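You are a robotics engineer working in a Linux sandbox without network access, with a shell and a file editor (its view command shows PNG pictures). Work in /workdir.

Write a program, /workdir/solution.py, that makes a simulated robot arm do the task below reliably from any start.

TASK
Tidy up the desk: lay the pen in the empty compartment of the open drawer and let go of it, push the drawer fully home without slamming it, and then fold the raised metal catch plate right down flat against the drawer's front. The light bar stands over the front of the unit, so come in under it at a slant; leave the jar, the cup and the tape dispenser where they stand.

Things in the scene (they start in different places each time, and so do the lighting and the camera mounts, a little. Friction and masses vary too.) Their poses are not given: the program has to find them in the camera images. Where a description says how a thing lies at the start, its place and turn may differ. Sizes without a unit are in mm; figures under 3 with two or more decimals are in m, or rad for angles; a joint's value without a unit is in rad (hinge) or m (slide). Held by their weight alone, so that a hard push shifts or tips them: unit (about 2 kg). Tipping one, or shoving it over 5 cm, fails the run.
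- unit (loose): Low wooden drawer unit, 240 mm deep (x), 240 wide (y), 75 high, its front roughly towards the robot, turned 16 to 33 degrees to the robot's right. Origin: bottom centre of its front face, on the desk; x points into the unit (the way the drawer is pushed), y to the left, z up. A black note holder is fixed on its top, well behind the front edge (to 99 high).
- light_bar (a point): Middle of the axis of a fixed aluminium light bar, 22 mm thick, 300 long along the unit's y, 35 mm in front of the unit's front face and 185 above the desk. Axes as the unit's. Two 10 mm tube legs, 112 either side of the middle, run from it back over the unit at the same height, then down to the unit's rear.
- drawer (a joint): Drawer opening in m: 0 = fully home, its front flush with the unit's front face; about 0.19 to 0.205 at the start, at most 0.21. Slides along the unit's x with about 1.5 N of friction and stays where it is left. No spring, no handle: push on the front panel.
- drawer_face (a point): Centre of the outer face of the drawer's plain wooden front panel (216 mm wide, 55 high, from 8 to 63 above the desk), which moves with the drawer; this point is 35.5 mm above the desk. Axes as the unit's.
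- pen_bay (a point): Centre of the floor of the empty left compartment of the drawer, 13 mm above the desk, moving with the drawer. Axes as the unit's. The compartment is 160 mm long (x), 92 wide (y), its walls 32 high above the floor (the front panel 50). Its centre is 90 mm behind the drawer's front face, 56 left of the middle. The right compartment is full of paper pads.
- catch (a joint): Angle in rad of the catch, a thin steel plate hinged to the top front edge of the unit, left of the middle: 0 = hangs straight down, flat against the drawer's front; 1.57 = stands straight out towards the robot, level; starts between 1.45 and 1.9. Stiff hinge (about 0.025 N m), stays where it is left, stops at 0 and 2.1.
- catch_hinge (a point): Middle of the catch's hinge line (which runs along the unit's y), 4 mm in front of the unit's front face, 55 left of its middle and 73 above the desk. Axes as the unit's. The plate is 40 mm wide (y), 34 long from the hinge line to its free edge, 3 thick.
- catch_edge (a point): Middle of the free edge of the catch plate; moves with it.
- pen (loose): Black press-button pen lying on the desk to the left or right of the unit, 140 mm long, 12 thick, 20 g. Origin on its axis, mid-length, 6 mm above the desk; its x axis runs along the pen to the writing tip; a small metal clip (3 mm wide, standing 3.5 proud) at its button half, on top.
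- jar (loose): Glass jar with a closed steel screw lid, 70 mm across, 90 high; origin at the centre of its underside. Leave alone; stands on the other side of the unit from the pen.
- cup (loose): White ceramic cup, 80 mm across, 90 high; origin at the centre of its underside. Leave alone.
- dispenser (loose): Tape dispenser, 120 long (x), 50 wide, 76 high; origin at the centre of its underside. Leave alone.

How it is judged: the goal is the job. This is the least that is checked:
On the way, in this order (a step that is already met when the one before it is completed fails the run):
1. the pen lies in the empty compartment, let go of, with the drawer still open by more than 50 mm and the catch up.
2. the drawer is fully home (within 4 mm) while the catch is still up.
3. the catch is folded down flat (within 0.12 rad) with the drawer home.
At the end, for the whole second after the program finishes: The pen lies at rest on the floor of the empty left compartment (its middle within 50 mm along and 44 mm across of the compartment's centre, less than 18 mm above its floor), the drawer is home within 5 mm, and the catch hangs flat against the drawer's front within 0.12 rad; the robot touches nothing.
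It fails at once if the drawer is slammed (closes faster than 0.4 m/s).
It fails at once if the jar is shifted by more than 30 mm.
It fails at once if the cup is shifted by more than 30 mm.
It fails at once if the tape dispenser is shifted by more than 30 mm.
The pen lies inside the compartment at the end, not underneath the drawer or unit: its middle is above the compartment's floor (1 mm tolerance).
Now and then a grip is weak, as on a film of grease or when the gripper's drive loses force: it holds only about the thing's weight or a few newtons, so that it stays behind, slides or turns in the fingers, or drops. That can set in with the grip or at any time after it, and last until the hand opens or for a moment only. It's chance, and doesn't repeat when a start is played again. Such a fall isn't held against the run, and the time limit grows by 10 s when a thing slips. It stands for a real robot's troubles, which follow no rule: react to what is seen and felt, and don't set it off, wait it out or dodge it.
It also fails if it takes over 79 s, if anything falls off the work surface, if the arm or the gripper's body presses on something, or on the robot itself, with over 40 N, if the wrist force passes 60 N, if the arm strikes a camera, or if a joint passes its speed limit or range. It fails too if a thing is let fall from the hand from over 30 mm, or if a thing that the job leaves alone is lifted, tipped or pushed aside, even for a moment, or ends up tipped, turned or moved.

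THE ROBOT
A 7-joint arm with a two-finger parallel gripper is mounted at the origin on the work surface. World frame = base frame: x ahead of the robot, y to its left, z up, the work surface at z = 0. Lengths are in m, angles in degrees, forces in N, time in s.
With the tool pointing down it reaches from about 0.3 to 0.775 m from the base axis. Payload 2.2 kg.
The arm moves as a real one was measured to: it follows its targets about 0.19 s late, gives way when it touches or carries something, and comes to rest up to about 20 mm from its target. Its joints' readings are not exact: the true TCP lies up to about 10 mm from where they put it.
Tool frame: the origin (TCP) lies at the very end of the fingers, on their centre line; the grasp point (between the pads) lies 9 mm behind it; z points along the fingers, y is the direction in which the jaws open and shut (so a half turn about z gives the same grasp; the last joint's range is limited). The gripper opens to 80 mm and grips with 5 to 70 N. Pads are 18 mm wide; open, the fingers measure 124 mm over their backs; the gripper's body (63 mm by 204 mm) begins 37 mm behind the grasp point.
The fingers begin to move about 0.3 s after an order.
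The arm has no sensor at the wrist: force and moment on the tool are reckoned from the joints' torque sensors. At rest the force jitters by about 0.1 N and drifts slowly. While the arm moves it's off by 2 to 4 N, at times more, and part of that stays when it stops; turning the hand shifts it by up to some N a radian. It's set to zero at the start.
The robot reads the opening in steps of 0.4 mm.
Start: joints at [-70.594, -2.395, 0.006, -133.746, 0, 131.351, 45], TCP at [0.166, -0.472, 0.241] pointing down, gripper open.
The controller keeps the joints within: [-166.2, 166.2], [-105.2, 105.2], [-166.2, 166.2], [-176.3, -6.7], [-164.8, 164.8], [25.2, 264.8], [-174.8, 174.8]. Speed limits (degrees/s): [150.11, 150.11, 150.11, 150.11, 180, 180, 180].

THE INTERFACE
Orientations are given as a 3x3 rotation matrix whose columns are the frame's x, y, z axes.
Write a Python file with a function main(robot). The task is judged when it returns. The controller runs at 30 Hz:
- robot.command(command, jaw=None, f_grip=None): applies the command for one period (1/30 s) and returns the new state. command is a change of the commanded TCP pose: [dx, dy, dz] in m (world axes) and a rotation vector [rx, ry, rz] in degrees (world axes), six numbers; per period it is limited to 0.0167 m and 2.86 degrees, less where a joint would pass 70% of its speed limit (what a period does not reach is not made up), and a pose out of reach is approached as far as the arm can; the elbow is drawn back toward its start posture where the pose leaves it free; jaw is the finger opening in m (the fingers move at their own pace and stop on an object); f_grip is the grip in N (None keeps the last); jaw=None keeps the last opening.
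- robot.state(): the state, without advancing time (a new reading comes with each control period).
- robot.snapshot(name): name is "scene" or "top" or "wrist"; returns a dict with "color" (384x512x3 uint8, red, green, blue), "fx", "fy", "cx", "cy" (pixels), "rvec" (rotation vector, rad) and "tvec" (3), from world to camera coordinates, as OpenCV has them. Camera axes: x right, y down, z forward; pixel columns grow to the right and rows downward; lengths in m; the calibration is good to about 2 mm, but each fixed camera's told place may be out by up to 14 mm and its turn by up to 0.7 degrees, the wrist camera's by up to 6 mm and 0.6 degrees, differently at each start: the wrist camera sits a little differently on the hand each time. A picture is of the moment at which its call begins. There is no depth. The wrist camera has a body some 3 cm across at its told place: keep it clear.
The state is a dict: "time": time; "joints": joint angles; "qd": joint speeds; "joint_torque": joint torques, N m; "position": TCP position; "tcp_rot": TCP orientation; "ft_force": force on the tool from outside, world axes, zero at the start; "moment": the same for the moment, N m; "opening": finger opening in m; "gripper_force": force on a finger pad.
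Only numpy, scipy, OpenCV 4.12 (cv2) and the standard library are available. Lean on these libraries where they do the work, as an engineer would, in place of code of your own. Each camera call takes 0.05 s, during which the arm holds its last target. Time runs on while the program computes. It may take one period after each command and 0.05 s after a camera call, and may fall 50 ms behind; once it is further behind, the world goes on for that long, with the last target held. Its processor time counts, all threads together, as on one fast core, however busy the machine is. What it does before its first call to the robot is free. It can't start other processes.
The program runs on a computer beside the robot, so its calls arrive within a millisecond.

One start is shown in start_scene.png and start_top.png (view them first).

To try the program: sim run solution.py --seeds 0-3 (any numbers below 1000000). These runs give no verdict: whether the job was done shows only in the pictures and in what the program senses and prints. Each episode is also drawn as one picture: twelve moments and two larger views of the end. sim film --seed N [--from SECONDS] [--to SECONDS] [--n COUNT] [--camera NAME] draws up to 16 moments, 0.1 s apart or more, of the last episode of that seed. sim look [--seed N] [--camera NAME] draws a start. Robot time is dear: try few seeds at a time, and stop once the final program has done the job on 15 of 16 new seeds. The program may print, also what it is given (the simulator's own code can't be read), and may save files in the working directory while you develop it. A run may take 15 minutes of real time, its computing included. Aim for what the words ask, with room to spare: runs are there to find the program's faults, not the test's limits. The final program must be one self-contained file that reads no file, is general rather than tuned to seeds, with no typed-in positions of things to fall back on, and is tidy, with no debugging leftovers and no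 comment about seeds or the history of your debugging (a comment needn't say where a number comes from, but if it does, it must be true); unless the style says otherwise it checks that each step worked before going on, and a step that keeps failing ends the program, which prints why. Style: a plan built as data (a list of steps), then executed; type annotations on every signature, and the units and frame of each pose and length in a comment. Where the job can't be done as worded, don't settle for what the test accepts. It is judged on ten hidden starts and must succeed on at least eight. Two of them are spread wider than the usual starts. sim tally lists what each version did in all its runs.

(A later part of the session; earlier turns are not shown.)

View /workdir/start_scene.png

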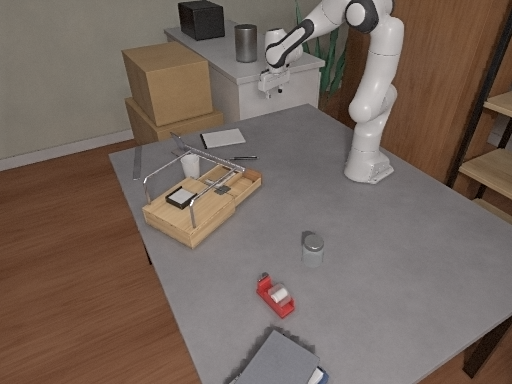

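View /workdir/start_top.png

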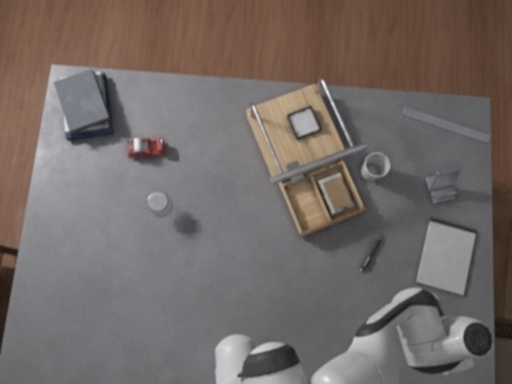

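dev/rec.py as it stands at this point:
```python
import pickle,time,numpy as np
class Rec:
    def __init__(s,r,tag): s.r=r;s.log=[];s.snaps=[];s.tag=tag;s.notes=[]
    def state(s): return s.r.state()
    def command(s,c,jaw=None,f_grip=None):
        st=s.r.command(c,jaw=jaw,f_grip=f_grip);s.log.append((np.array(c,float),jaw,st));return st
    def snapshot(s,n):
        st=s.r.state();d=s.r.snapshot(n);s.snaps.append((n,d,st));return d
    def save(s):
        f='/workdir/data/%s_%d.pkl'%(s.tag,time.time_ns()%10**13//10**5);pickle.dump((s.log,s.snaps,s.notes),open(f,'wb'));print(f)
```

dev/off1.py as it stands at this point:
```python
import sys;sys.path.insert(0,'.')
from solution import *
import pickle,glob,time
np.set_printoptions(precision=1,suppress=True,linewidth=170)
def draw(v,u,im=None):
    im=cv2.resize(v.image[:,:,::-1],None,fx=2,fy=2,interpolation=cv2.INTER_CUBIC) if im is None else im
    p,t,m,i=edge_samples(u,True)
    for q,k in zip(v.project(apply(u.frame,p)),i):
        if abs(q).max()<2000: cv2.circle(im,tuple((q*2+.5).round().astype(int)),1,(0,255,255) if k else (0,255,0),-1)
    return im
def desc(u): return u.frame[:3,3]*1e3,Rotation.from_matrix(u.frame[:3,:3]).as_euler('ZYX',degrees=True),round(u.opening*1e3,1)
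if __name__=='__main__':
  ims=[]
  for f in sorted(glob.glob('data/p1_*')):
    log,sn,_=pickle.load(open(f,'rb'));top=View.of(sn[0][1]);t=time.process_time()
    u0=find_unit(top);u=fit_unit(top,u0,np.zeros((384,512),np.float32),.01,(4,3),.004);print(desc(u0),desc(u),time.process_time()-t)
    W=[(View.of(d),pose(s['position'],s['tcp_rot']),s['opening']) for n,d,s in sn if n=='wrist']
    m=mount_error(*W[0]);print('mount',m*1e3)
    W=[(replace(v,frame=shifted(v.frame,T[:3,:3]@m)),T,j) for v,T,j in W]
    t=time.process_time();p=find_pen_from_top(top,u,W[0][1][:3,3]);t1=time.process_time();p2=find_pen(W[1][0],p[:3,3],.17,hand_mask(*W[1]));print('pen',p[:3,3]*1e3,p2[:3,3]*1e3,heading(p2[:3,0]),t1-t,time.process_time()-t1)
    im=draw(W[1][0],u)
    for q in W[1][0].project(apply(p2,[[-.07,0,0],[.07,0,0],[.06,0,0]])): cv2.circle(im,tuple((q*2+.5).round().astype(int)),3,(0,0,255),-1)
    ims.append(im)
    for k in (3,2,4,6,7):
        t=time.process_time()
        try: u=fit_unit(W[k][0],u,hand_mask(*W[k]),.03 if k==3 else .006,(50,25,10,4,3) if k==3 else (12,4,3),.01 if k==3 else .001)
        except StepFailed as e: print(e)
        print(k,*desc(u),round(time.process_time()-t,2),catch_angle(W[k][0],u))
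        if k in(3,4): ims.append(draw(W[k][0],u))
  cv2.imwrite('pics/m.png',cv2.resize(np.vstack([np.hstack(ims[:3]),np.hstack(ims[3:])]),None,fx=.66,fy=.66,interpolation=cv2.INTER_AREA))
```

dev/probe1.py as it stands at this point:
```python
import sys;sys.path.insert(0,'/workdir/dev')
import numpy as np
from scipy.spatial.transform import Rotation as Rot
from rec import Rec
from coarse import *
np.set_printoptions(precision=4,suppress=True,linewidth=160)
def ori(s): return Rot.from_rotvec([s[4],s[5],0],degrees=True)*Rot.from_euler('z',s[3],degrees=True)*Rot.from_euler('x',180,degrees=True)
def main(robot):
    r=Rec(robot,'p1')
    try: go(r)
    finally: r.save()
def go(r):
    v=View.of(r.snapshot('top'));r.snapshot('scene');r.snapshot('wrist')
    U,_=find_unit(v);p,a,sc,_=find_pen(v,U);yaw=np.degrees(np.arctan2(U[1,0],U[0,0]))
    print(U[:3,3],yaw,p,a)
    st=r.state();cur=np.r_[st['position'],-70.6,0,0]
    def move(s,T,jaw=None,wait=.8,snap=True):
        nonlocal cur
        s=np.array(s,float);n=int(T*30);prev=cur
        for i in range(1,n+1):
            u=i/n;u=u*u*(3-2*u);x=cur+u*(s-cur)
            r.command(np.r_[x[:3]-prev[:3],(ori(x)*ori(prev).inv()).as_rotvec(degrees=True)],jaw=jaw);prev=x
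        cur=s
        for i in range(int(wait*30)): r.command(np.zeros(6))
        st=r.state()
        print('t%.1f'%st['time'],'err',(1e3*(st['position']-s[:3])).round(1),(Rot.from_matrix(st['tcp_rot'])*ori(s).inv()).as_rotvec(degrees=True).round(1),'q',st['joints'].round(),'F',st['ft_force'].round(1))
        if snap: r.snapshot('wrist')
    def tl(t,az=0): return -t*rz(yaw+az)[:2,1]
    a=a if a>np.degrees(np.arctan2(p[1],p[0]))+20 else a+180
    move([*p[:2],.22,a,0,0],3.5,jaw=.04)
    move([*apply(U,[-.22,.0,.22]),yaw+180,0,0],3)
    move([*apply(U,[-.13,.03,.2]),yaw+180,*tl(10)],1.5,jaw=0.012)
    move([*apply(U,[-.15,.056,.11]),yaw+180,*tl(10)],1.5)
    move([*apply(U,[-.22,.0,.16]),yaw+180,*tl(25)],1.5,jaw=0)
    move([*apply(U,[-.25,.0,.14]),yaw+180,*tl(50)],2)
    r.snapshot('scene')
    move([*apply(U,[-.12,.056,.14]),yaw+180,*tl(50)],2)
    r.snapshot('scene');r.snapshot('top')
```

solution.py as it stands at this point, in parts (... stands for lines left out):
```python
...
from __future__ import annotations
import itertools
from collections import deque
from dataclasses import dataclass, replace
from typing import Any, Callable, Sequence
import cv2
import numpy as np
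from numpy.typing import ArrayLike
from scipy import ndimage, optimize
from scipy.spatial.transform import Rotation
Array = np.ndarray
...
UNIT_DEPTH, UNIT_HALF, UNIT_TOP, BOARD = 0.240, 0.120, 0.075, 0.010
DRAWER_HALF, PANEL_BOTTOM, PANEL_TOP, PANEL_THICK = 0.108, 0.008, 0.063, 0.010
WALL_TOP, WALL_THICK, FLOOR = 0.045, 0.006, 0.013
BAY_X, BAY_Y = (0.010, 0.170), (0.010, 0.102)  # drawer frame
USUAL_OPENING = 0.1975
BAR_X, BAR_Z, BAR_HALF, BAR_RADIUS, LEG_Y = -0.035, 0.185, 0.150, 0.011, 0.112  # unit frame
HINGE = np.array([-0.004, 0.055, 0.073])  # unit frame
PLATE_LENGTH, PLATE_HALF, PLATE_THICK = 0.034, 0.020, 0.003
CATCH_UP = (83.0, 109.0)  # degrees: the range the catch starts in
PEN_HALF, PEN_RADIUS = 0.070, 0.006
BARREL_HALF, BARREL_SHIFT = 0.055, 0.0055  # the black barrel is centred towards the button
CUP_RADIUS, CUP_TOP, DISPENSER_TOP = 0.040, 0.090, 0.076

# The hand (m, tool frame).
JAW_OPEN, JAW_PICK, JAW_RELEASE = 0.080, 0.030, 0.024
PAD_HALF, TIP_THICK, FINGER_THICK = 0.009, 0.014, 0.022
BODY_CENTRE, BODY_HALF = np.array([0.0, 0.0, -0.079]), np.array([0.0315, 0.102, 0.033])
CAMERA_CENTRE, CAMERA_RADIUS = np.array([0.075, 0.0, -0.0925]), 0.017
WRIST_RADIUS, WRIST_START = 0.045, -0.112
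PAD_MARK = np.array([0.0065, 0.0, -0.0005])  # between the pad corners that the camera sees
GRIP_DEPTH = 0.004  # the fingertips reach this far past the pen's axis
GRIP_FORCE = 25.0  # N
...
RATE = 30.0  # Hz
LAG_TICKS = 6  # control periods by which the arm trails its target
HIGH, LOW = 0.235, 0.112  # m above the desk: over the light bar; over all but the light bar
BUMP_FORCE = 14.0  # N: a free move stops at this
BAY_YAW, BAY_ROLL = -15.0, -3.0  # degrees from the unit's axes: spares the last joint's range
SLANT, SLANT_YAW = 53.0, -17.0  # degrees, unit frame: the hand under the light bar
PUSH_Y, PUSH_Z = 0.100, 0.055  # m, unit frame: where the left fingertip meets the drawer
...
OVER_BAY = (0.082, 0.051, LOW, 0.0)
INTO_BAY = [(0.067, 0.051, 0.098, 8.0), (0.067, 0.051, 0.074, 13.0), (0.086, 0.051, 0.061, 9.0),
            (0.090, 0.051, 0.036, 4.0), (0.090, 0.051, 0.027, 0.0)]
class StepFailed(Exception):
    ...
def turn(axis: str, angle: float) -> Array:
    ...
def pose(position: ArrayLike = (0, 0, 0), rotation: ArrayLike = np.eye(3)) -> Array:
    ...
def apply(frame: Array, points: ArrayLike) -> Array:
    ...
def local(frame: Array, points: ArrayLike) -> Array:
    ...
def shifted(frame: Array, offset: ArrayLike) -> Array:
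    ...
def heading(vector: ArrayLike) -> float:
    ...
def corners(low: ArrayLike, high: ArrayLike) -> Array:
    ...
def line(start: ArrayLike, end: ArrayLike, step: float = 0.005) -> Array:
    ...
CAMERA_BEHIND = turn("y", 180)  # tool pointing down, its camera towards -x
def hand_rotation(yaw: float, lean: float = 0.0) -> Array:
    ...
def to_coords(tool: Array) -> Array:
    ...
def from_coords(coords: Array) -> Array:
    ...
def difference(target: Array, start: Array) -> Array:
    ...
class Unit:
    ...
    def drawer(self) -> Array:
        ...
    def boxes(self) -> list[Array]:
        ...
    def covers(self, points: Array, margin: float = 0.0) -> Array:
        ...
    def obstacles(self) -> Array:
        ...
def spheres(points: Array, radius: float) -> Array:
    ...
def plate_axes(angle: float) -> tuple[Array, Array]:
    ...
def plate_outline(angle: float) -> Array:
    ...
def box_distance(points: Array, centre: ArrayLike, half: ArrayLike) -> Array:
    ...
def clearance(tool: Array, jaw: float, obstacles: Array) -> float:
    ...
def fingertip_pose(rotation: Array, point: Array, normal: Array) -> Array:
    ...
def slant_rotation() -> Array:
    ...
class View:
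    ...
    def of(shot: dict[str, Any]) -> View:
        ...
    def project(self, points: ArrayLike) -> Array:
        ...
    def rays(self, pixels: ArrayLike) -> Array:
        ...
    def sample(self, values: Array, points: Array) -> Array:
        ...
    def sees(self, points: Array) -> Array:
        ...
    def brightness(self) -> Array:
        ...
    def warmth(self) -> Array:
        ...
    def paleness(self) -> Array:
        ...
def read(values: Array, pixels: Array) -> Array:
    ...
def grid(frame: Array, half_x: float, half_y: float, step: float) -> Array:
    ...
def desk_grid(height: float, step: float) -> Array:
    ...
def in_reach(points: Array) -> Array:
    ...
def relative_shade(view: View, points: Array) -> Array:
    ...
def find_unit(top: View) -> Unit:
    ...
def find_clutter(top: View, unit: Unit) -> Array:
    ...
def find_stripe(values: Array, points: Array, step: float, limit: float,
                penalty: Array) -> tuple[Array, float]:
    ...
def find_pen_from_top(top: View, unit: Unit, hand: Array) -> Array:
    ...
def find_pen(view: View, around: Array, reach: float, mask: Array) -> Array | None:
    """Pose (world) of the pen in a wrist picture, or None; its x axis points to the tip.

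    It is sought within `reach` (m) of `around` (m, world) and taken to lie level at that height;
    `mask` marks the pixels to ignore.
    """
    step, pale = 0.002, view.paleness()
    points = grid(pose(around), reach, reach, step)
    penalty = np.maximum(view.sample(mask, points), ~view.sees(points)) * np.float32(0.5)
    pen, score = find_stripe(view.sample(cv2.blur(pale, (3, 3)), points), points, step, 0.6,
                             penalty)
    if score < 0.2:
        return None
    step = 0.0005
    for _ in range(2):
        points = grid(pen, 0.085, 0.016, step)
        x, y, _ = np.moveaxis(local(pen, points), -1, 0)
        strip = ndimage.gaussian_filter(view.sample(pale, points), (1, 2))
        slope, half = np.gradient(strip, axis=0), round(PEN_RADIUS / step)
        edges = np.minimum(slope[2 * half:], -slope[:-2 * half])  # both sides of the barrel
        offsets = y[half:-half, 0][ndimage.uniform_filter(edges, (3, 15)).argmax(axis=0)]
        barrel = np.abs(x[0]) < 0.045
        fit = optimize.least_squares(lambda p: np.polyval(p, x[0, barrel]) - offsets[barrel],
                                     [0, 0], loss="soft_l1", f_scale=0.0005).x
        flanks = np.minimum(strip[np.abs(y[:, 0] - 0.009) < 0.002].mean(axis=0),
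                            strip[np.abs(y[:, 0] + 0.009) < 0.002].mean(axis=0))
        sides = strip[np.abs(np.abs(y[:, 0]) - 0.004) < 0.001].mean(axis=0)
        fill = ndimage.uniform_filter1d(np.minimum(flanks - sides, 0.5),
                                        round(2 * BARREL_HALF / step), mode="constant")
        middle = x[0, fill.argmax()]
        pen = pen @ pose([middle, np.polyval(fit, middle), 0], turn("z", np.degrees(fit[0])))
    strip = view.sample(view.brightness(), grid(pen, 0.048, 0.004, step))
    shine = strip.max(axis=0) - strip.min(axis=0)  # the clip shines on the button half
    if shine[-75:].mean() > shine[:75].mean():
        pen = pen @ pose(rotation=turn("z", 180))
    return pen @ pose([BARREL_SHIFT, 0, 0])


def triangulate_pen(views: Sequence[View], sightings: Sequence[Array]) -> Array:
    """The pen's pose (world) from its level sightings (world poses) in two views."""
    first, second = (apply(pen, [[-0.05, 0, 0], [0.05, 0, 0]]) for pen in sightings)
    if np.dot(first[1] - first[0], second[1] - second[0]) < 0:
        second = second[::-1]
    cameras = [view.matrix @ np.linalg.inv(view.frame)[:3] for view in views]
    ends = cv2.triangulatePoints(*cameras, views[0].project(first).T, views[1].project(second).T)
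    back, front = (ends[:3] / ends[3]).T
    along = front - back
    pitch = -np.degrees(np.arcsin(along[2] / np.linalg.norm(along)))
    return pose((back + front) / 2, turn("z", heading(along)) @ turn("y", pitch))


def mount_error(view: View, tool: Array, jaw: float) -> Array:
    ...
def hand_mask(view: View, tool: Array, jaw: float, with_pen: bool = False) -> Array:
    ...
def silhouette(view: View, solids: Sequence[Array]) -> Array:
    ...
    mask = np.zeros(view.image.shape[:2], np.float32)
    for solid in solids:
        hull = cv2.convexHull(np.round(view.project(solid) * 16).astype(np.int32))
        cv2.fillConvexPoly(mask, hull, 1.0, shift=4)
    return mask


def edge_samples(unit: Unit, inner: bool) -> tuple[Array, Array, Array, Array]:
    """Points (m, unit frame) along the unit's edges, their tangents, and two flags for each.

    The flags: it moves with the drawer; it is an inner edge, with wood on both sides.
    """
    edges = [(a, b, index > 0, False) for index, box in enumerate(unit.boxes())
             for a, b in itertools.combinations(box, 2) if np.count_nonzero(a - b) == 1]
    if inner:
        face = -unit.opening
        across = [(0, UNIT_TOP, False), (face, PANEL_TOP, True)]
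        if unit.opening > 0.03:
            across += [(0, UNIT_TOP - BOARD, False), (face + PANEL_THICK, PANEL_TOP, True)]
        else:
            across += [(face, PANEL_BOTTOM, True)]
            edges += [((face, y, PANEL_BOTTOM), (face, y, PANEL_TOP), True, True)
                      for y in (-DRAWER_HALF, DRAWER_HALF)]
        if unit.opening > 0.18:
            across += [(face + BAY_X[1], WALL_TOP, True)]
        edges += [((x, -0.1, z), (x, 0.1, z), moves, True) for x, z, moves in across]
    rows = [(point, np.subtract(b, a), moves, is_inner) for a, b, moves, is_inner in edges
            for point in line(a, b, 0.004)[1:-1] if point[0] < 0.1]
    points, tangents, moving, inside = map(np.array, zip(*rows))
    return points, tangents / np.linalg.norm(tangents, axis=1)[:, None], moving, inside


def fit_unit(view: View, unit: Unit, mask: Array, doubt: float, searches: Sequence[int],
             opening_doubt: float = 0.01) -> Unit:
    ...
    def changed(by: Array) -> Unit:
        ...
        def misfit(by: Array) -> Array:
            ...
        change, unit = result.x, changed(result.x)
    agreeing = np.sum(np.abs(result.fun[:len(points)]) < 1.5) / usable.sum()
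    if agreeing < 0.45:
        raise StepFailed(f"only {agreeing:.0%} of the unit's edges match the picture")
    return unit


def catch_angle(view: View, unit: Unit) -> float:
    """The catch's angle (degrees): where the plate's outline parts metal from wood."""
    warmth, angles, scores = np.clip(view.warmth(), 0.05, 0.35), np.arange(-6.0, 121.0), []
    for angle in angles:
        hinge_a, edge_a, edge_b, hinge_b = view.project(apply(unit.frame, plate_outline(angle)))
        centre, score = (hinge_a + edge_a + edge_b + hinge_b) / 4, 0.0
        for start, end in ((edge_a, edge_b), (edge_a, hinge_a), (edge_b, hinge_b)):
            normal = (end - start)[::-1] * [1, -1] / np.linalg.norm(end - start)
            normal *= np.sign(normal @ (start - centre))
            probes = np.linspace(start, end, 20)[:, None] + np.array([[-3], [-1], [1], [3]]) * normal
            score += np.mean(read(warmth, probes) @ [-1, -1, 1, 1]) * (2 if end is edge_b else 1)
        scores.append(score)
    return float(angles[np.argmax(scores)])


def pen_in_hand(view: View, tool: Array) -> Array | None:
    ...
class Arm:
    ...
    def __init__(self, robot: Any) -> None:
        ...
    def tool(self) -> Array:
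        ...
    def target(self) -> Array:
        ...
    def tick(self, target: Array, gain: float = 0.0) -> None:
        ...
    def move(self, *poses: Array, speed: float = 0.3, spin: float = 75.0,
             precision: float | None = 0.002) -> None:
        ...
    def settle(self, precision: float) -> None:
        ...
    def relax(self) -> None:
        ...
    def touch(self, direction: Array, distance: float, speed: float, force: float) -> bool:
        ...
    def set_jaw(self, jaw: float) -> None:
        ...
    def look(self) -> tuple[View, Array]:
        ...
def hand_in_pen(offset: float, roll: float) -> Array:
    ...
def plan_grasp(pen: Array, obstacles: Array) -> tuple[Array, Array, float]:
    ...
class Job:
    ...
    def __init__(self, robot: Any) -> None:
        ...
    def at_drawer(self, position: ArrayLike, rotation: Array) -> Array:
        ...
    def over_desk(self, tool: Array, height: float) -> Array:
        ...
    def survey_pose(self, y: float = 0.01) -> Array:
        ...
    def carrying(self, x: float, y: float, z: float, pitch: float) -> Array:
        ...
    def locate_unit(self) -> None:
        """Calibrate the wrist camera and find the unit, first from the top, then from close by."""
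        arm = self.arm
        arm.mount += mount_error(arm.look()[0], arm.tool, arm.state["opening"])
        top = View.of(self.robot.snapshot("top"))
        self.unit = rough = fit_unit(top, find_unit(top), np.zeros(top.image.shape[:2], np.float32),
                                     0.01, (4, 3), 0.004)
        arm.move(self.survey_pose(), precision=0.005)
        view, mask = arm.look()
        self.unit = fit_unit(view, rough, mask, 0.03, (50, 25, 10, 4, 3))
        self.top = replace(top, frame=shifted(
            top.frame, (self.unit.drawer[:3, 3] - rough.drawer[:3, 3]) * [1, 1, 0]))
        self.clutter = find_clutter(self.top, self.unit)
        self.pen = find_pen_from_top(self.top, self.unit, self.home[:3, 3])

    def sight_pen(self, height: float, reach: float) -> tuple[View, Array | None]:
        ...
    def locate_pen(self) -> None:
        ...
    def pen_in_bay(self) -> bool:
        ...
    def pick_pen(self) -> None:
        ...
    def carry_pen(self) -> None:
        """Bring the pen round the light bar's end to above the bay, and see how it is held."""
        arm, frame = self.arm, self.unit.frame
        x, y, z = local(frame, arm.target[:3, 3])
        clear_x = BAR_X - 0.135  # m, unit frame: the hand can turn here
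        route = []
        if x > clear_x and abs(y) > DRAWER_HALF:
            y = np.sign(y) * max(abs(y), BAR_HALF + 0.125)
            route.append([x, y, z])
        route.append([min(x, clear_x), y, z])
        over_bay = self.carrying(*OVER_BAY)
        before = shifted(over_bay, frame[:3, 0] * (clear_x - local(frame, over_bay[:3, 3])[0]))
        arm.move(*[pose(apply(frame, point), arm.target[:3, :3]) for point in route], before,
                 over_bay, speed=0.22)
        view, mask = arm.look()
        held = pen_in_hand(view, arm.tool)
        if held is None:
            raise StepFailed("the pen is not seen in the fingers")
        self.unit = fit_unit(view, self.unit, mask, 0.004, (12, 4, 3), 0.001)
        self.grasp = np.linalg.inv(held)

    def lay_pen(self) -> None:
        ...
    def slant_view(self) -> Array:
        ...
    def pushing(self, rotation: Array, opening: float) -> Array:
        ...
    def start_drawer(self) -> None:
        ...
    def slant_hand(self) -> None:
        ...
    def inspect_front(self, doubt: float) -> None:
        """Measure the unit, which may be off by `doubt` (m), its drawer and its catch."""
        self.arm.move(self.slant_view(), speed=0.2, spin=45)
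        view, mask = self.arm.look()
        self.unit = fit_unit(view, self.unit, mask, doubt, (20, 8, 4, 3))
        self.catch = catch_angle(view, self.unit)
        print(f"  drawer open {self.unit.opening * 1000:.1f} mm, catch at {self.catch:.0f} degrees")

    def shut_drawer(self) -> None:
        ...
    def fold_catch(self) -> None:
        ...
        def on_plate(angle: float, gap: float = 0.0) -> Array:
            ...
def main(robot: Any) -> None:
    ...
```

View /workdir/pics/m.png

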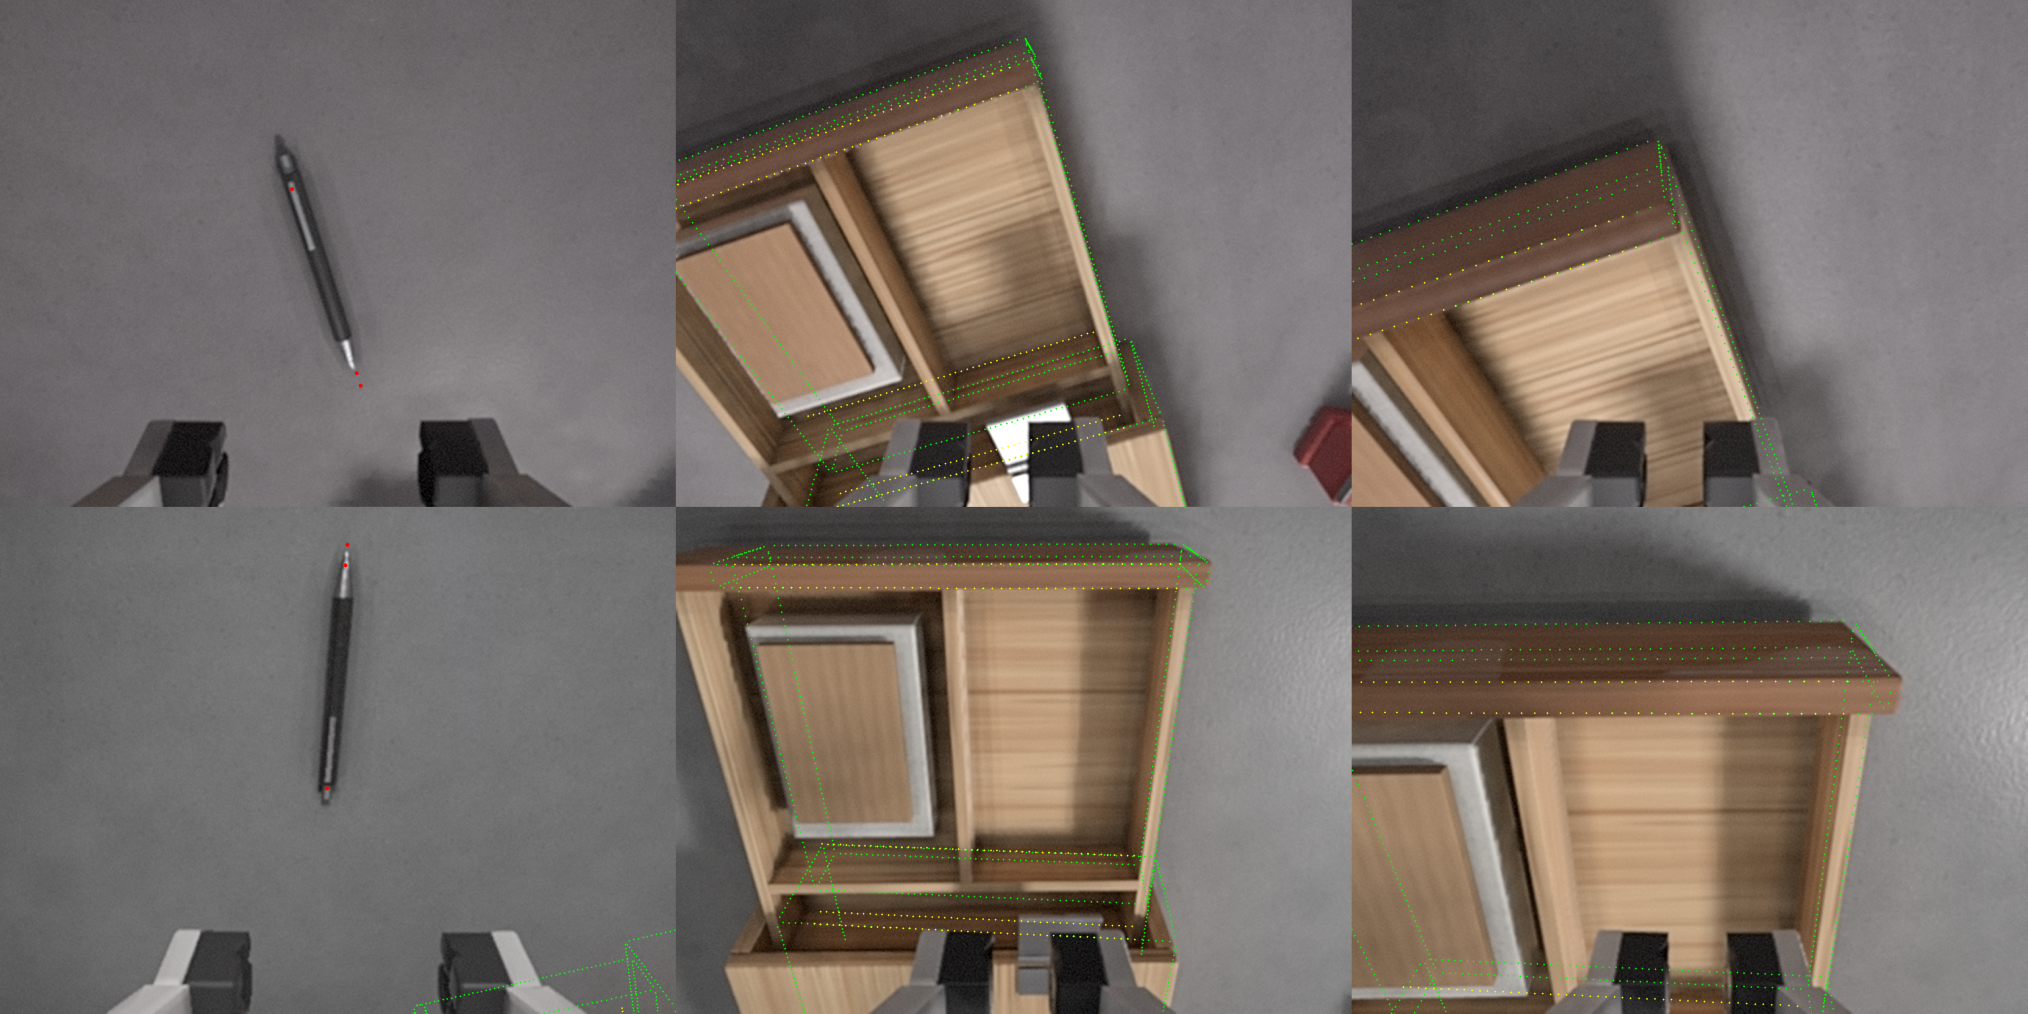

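```bash
cd /workdir; python3 - <<'E'
s=open('solution.py').read()
a=s.index('def edge_samples');b=s.index('def catch_angle')
s=s[:a]+'''def edge_samples(unit: Unit) -> tuple[Array, Array, Array, Array]:
    """Points (m, unit frame) along the unit's edges, their tangents, and two flags for each.

    The flags: it moves with the drawer; it is an inner edge, with wood on both sides.
    """
    edges = [(a, b, index > 0, False) for index, box in enumerate(unit.boxes())
             for a, b in itertools.combinations(box, 2) if np.count_nonzero(a - b) == 1]
    face = -unit.opening
    across = [(0, UNIT_TOP, False), (face, PANEL_TOP, True)]
    if unit.opening > 0.03:
        across += [(0, UNIT_TOP - BOARD, False), (face + PANEL_THICK, PANEL_TOP, True)]
    else:
        across += [(face, PANEL_BOTTOM, True)]
        edges += [((face, y, PANEL_BOTTOM), (face, y, PANEL_TOP), True, True)
                  for y in (-DRAWER_HALF, DRAWER_HALF)]
    if unit.opening > 0.18:
        across += [(face + BAY_X[1], WALL_TOP, True)]
    edges += [((x, -0.1, z), (x, 0.1, z), moves, True) for x, z, moves in across]
    rows = [(point, np.subtract(b, a), moves, is_inner) for a, b, moves, is_inner in edges
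            for point in line(a, b, 0.004)[1:-1] if point[0] < 0.1]
    points, tangents, moving, inner = map(np.array, zip(*rows))
    return points, tangents / np.linalg.norm(tangents, axis=1)[:, None], moving, inner


def fit_unit(view: View, unit: Unit, mask: Array, searches: Sequence[int],
             doubt: tuple[float, float, float]) -> Unit:
    """Refine the unit's pose and opening so that its edges lie on those in the picture.

    `searches` are the pixel ranges of the successive passes; the wide ones use the outline only.
    `doubt` (m) says how far off its place, its height and its opening may be. `mask` marks the
    pixels to ignore.
    """
    wood, brightness = np.clip(view.warmth(), 0.05, 0.4), view.brightness()
    solid_wood = ndimage.grey_closing(wood, 27)
    place, height, opening = doubt
    spread = np.array([place, place, height, 2 * height, 2 * height, 3 * place, opening])
    start, change = unit, np.zeros(7)

    def changed(by: Array) -> Unit:
        offset = pose(by[:3], Rotation.from_rotvec(by[3:6]).as_matrix())
        return Unit(start.frame @ offset, start.opening + by[6])

    for search in searches:
        fine = search <= 4
        points, tangents, moving, inner = edge_samples(unit)
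        pixels = view.project(apply(unit.frame, points))
        along = view.project(apply(unit.frame, points + 1e-3 * tangents)) - pixels
        normals = along[:, ::-1] * [1, -1] / np.linalg.norm(along, axis=1)[:, None]
        reach = np.arange(-search - 1, search + 1.1, 0.5)
        probes = pixels[:, None] + reach[:, None] * normals[:, None]
        solid = silhouette(view, [apply(unit.frame, box) for box in unit.boxes()])
        side = read(solid, pixels[:, None] + np.array([[-2], [2]]) * normals[:, None]) @ [-1, 1]
        plates = np.vstack([plate_outline(angle) for angle in (0, 45, 90, 110)])
        covered = np.maximum(mask, silhouette(view, [apply(unit.frame, plates)]))
        usable = (view.sees(apply(unit.frame, points)) & np.where(inner, fine, np.abs(side) > 0.9)
                  & (read(covered, probes).max(axis=1) == 0))
        outline = np.gradient(read(wood if fine else solid_wood, probes), axis=1) * side[:, None]
        shading = np.abs(np.gradient(read(brightness, probes), axis=1))
        response = ndimage.gaussian_filter1d(np.where(inner[:, None], shading, outline), 1.5)
        response *= np.exp(-0.3 * (reach / search) ** 2)
        found = usable & (response.max(axis=1) > 0.012)
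        if found.sum() < 25:
            raise StepFailed("too little of the unit is in view")
        targets = (pixels + reach[response.argmax(axis=1), None] * normals)[found]
        points = points[found] + np.outer(moving[found], [unit.opening, 0, 0])
        normals, moving, scale = normals[found], moving[found], search / 4

        def errors(by: Array) -> Array:
            trial = changed(by)
            slid = apply(trial.frame, points - np.outer(moving, [trial.opening, 0, 0]))
            return np.sum((view.project(slid) - targets) * normals, axis=1)

        def misfit(by: Array) -> Array:
            robust = np.arcsinh(errors(by) / scale)  # outliers count for little
            return np.r_[robust * 0.4, by / spread]  # neighbours share their errors

        change = optimize.least_squares(misfit, change, x_scale=spread, ftol=1e-4).x
        unit = changed(change)
    agreeing = np.sum(np.abs(errors(change)) < 1.5) / usable.sum()
    if agreeing < 0.45:
        raise StepFailed(f"only {agreeing:.0%} of the unit's edges match the picture")
    return unit


'''+s[b:]
s=s.replace("0.01, (4, 3), 0.004)","(5, 5), (0.01, 0.0005, 0.003))")
s=s.replace("fit_unit(view, rough, mask, 0.03, (50, 25, 10, 4, 3))","fit_unit(view, rough, mask, (50, 25, 12, 6, 4, 3), (0.03, 0.006, 0.008))")
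s=s.replace("mask, 0.004, (12, 4, 3), 0.001)","mask, (12, 6, 4, 3), (0.004, 0.002, 0.001))")
s=s.replace("mask, doubt, (20, 8, 4, 3))","mask, (20, 10, 6, 4, 3), (doubt, doubt / 2, 0.006))")
open('solution.py','w').write(s)
s=open('dev/off1.py').read()
s=s.replace("edge_samples(u,True)","edge_samples(u)").replace(".01,(4,3),.004)","(5,5),(.01,.0005,.003))").replace(".03 if k==3 else .006,(50,25,10,4,3) if k==3 else (12,4,3),.01 if k==3 else .001)","(50,25,12,6,4,3) if k==3 else (12,6,4,3),(.03,.006,.008) if k==3 else (.004,.003,.001))")
s=s.replace("    ims.append(im)\n","""    ims.append(im)
    g=W[1][0].sample(W[1][0].image,grid(p2,.085,.016,.0005));im[:195,:1023]=cv2.resize(g[:,:,::-1],None,fx=3,fy=3)
    pal=W[1][0].sample(W[1][0].paleness(),grid(p2,.085,.016,.0005));im[195:390,:1023]=cv2.resize(np.clip((pal-3.5)*150,0,255).astype(np.uint8),None,fx=3,fy=3)[...,None]
""")
open('dev/off1.py','w').write(s)
E
OMP_NUM_THREADS=1 python3 dev/off1.py
```

View /workdir/pics/m.png

```text
(array([640.,  70.,   0.]), array([32.,  0.,  0.]), 197.5) (array([650. ,  74.1,   0. ]), array([32., -0., -0.]), np.float64(197.4)) 0.243764631
mount [3.6 2.8 0.8]
pen [379. 438.   6.] [437.8 409.8   6. ] -8.175751846362651 0.47524654499999996 0.12725617200000006
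3 [669.5  37.    9.8] [31.  -0.1 -1.1] 195.5 0.12 91.0
2 [672.2  34.5   6.8] [31.2 -0.3 -1. ] 195.4 0.07 1.0
4 [670.4  38.4   4.4] [31.  -0.2 -1. ] 195.4 0.08 115.0
6 [667.8  39.6   1.4] [30.9  0.3 -0.2] 195.4 0.09 99.0
7 [667.   45.3   5.7] [30.6  0.2 -0. ] 195.9 0.08 94.0
(array([650.,   0.,   0.]), array([16.,  0.,  0.]), 197.5) (array([663.9,   0.2,  -0. ]), array([16.3,  0. , -0. ]), np.float64(198.1)) 0.2749594750000002
mount [ 5.8 -2.  -0.4]
pen [394. 366.   6.] [392.  375.9   6. ] 84.20913779873545 0.5621835590000002 0.15765071799999975
3 [653.5  -2.2   8.9] [15.8 -0.7 -0.5] 198.8 0.14 100.0
2 [655.9  -7.3   8.1] [15.9 -1.  -0.5] 198.7 0.08 80.0
4 [653.1  -0.1   6.2] [15.8 -1.  -0.4] 198.8 0.08 116.0
6 [650.5   2.    7.5] [16.3 -0.9  0.5] 199.3 0.09 95.0
7 [648.4   7.2   7.5] [16.5 -1.   1. ] 199.4 0.07 114.0
```

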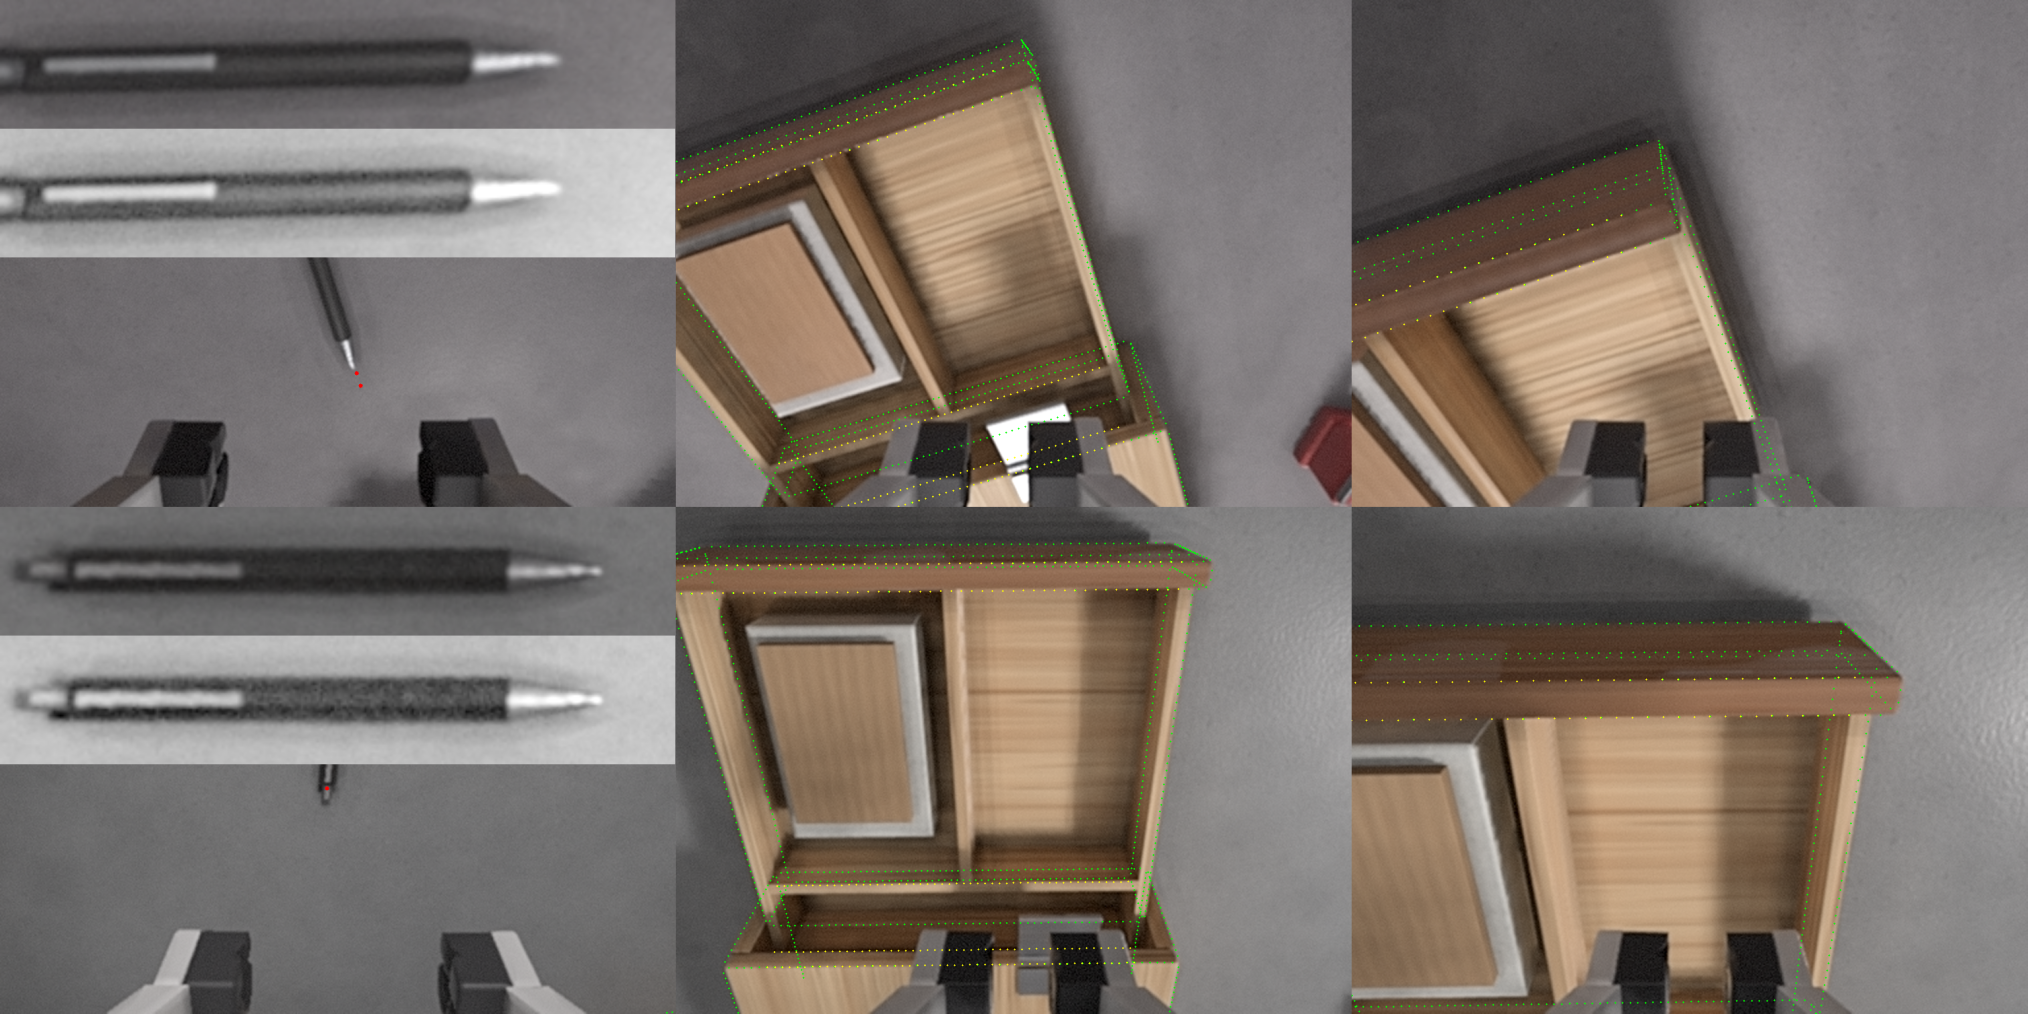

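```bash
cd /workdir; python3 - <<'E'
s=open('solution.py').read()
a=s.index("    strip = view.sample(view.brightness(), grid(pen, 0.048");b=s.index('def triangulate_pen')
s=s[:a]+'''    points = grid(pen, 0.07, 0.004, step)
    x, strip = local(pen, points[0])[:, 0], view.sample(view.brightness(), points)
    shine = np.ptp(strip, axis=0)  # the clip shines on the button half
    to_tip = 1 if shine[np.abs(x + 0.03) < 0.015].mean() > shine[np.abs(x - 0.03) < 0.015].mean() else -1
    rise = to_tip * ndimage.gaussian_filter1d(strip.mean(axis=0), 2, order=1)
    cone = x[np.argmax(np.where(to_tip * x > 0.032, rise, -1))]  # where the metal tip begins
    return pen @ pose([cone - to_tip * CONE_X, 0, 0], turn("z", 90 - 90 * to_tip))


'''+s[b:]
s=s.replace("BARREL_HALF, BARREL_SHIFT = 0.055, 0.0055  # the black barrel is centred towards the button","BARREL_HALF, CONE_X = 0.054, 0.047  # the black barrel; where it meets the tip (pen frame)")
open('solution.py','w').write(s)
E
cat > dev/run.py <<'E'
import sys;sys.path[:0]=['/workdir/dev','/workdir']
import importlib,solution,traceback
from rec import Rec
def main(robot):
    r=Rec(robot,'r')
    try: solution.main(r)
    except Exception: traceback.print_exc(file=sys.stdout)
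    finally: r.save()
E
OMP_NUM_THREADS=1 python3 dev/off1.py | grep pen; sim run dev/run.py --seeds 2
```

```text
pen [376. 438.   6.] [424.9 411.7   6. ] -8.092256388945891 0.48871576800000005 0.16488435199999985
pen [394. 366.   6.] [391.7 371.9   6. ] 84.30807507641542 0.5903201029999998 0.14010598499999993
seed 2: ran (31.32 s, 0.36 s of it while the program computed)
  peaks (forces smoothed over 0.04 s; joint_speed as a share of its limit): {'wrist_N': 7.44, 'joint_speed': 0.61}
  printed:
    5.3 locate_unit [ -11.   11.    9. -116.   -3.  121. -137.] [654.9  -6.5   7.9] 199.2 [ 39.1 431.2   6.2] False [0. 0. 0.] 0.0
    8.9 locate_pen [  31.    6.   14. -123.   -7.  123.    9.] [654.9  -6.5   7.9] 199.2 [ 48.9 434.6  14.3] False [0. 0. 0.] 0.0
      grasp clearance 570 mm
    17.1 pick_pen [  47.   19.   -2. -124.   -6.  137.   11.] [654.9  -6.5   7.9] 199.2 [ 44.2 438.6  14.3] False [-2.2  0.  -4. ] 6.1
    21.5 carry_pen [  10.   14.   -8. -136.   -6.  156. -128.] [653.4   1.8   8.2] 199.8 [ 48.3 431.6  15.1] False [ 0.8  0.  -4. ] -3.7
    29.5 lay_pen [   6.   30.   -4. -127.   -5.  154. -128.] [653.4   1.8   8.2] 199.8 [82.7 51.6 17.3] True [ 0.8  0.  -4. ] -3.7
    Traceback (most recent call last):
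      File "/workdir/dev/run.py", line 6, in main
        try: solution.main(r)
             ~~~~~~~~~~~~~^^^
      File "/workdir/solution.py", line 995, in main
        step()
        ~~~~^^
      File "/workdir/solution.py", line 847, in locate_pen
        arm.move(self.over_desk(arm.target, HIGH), above, precision=0.004)
        ~~~~~~~~^^^^^^^^^^^^^^^^^^^^^^^^^^^^^^^^^^^^^^^^^^^^^^^^^^^^^^^^^^
      File "/workdir/solution.py", line 697, in move
        raise StepFailed("the hand bumped into something")
    solution.StepFailed: the hand bumped into something
    /workdir/data/r_62050910.pkl
seed 2 drawn, picture: /workdir/pics/film_5_2.png
1 run
```

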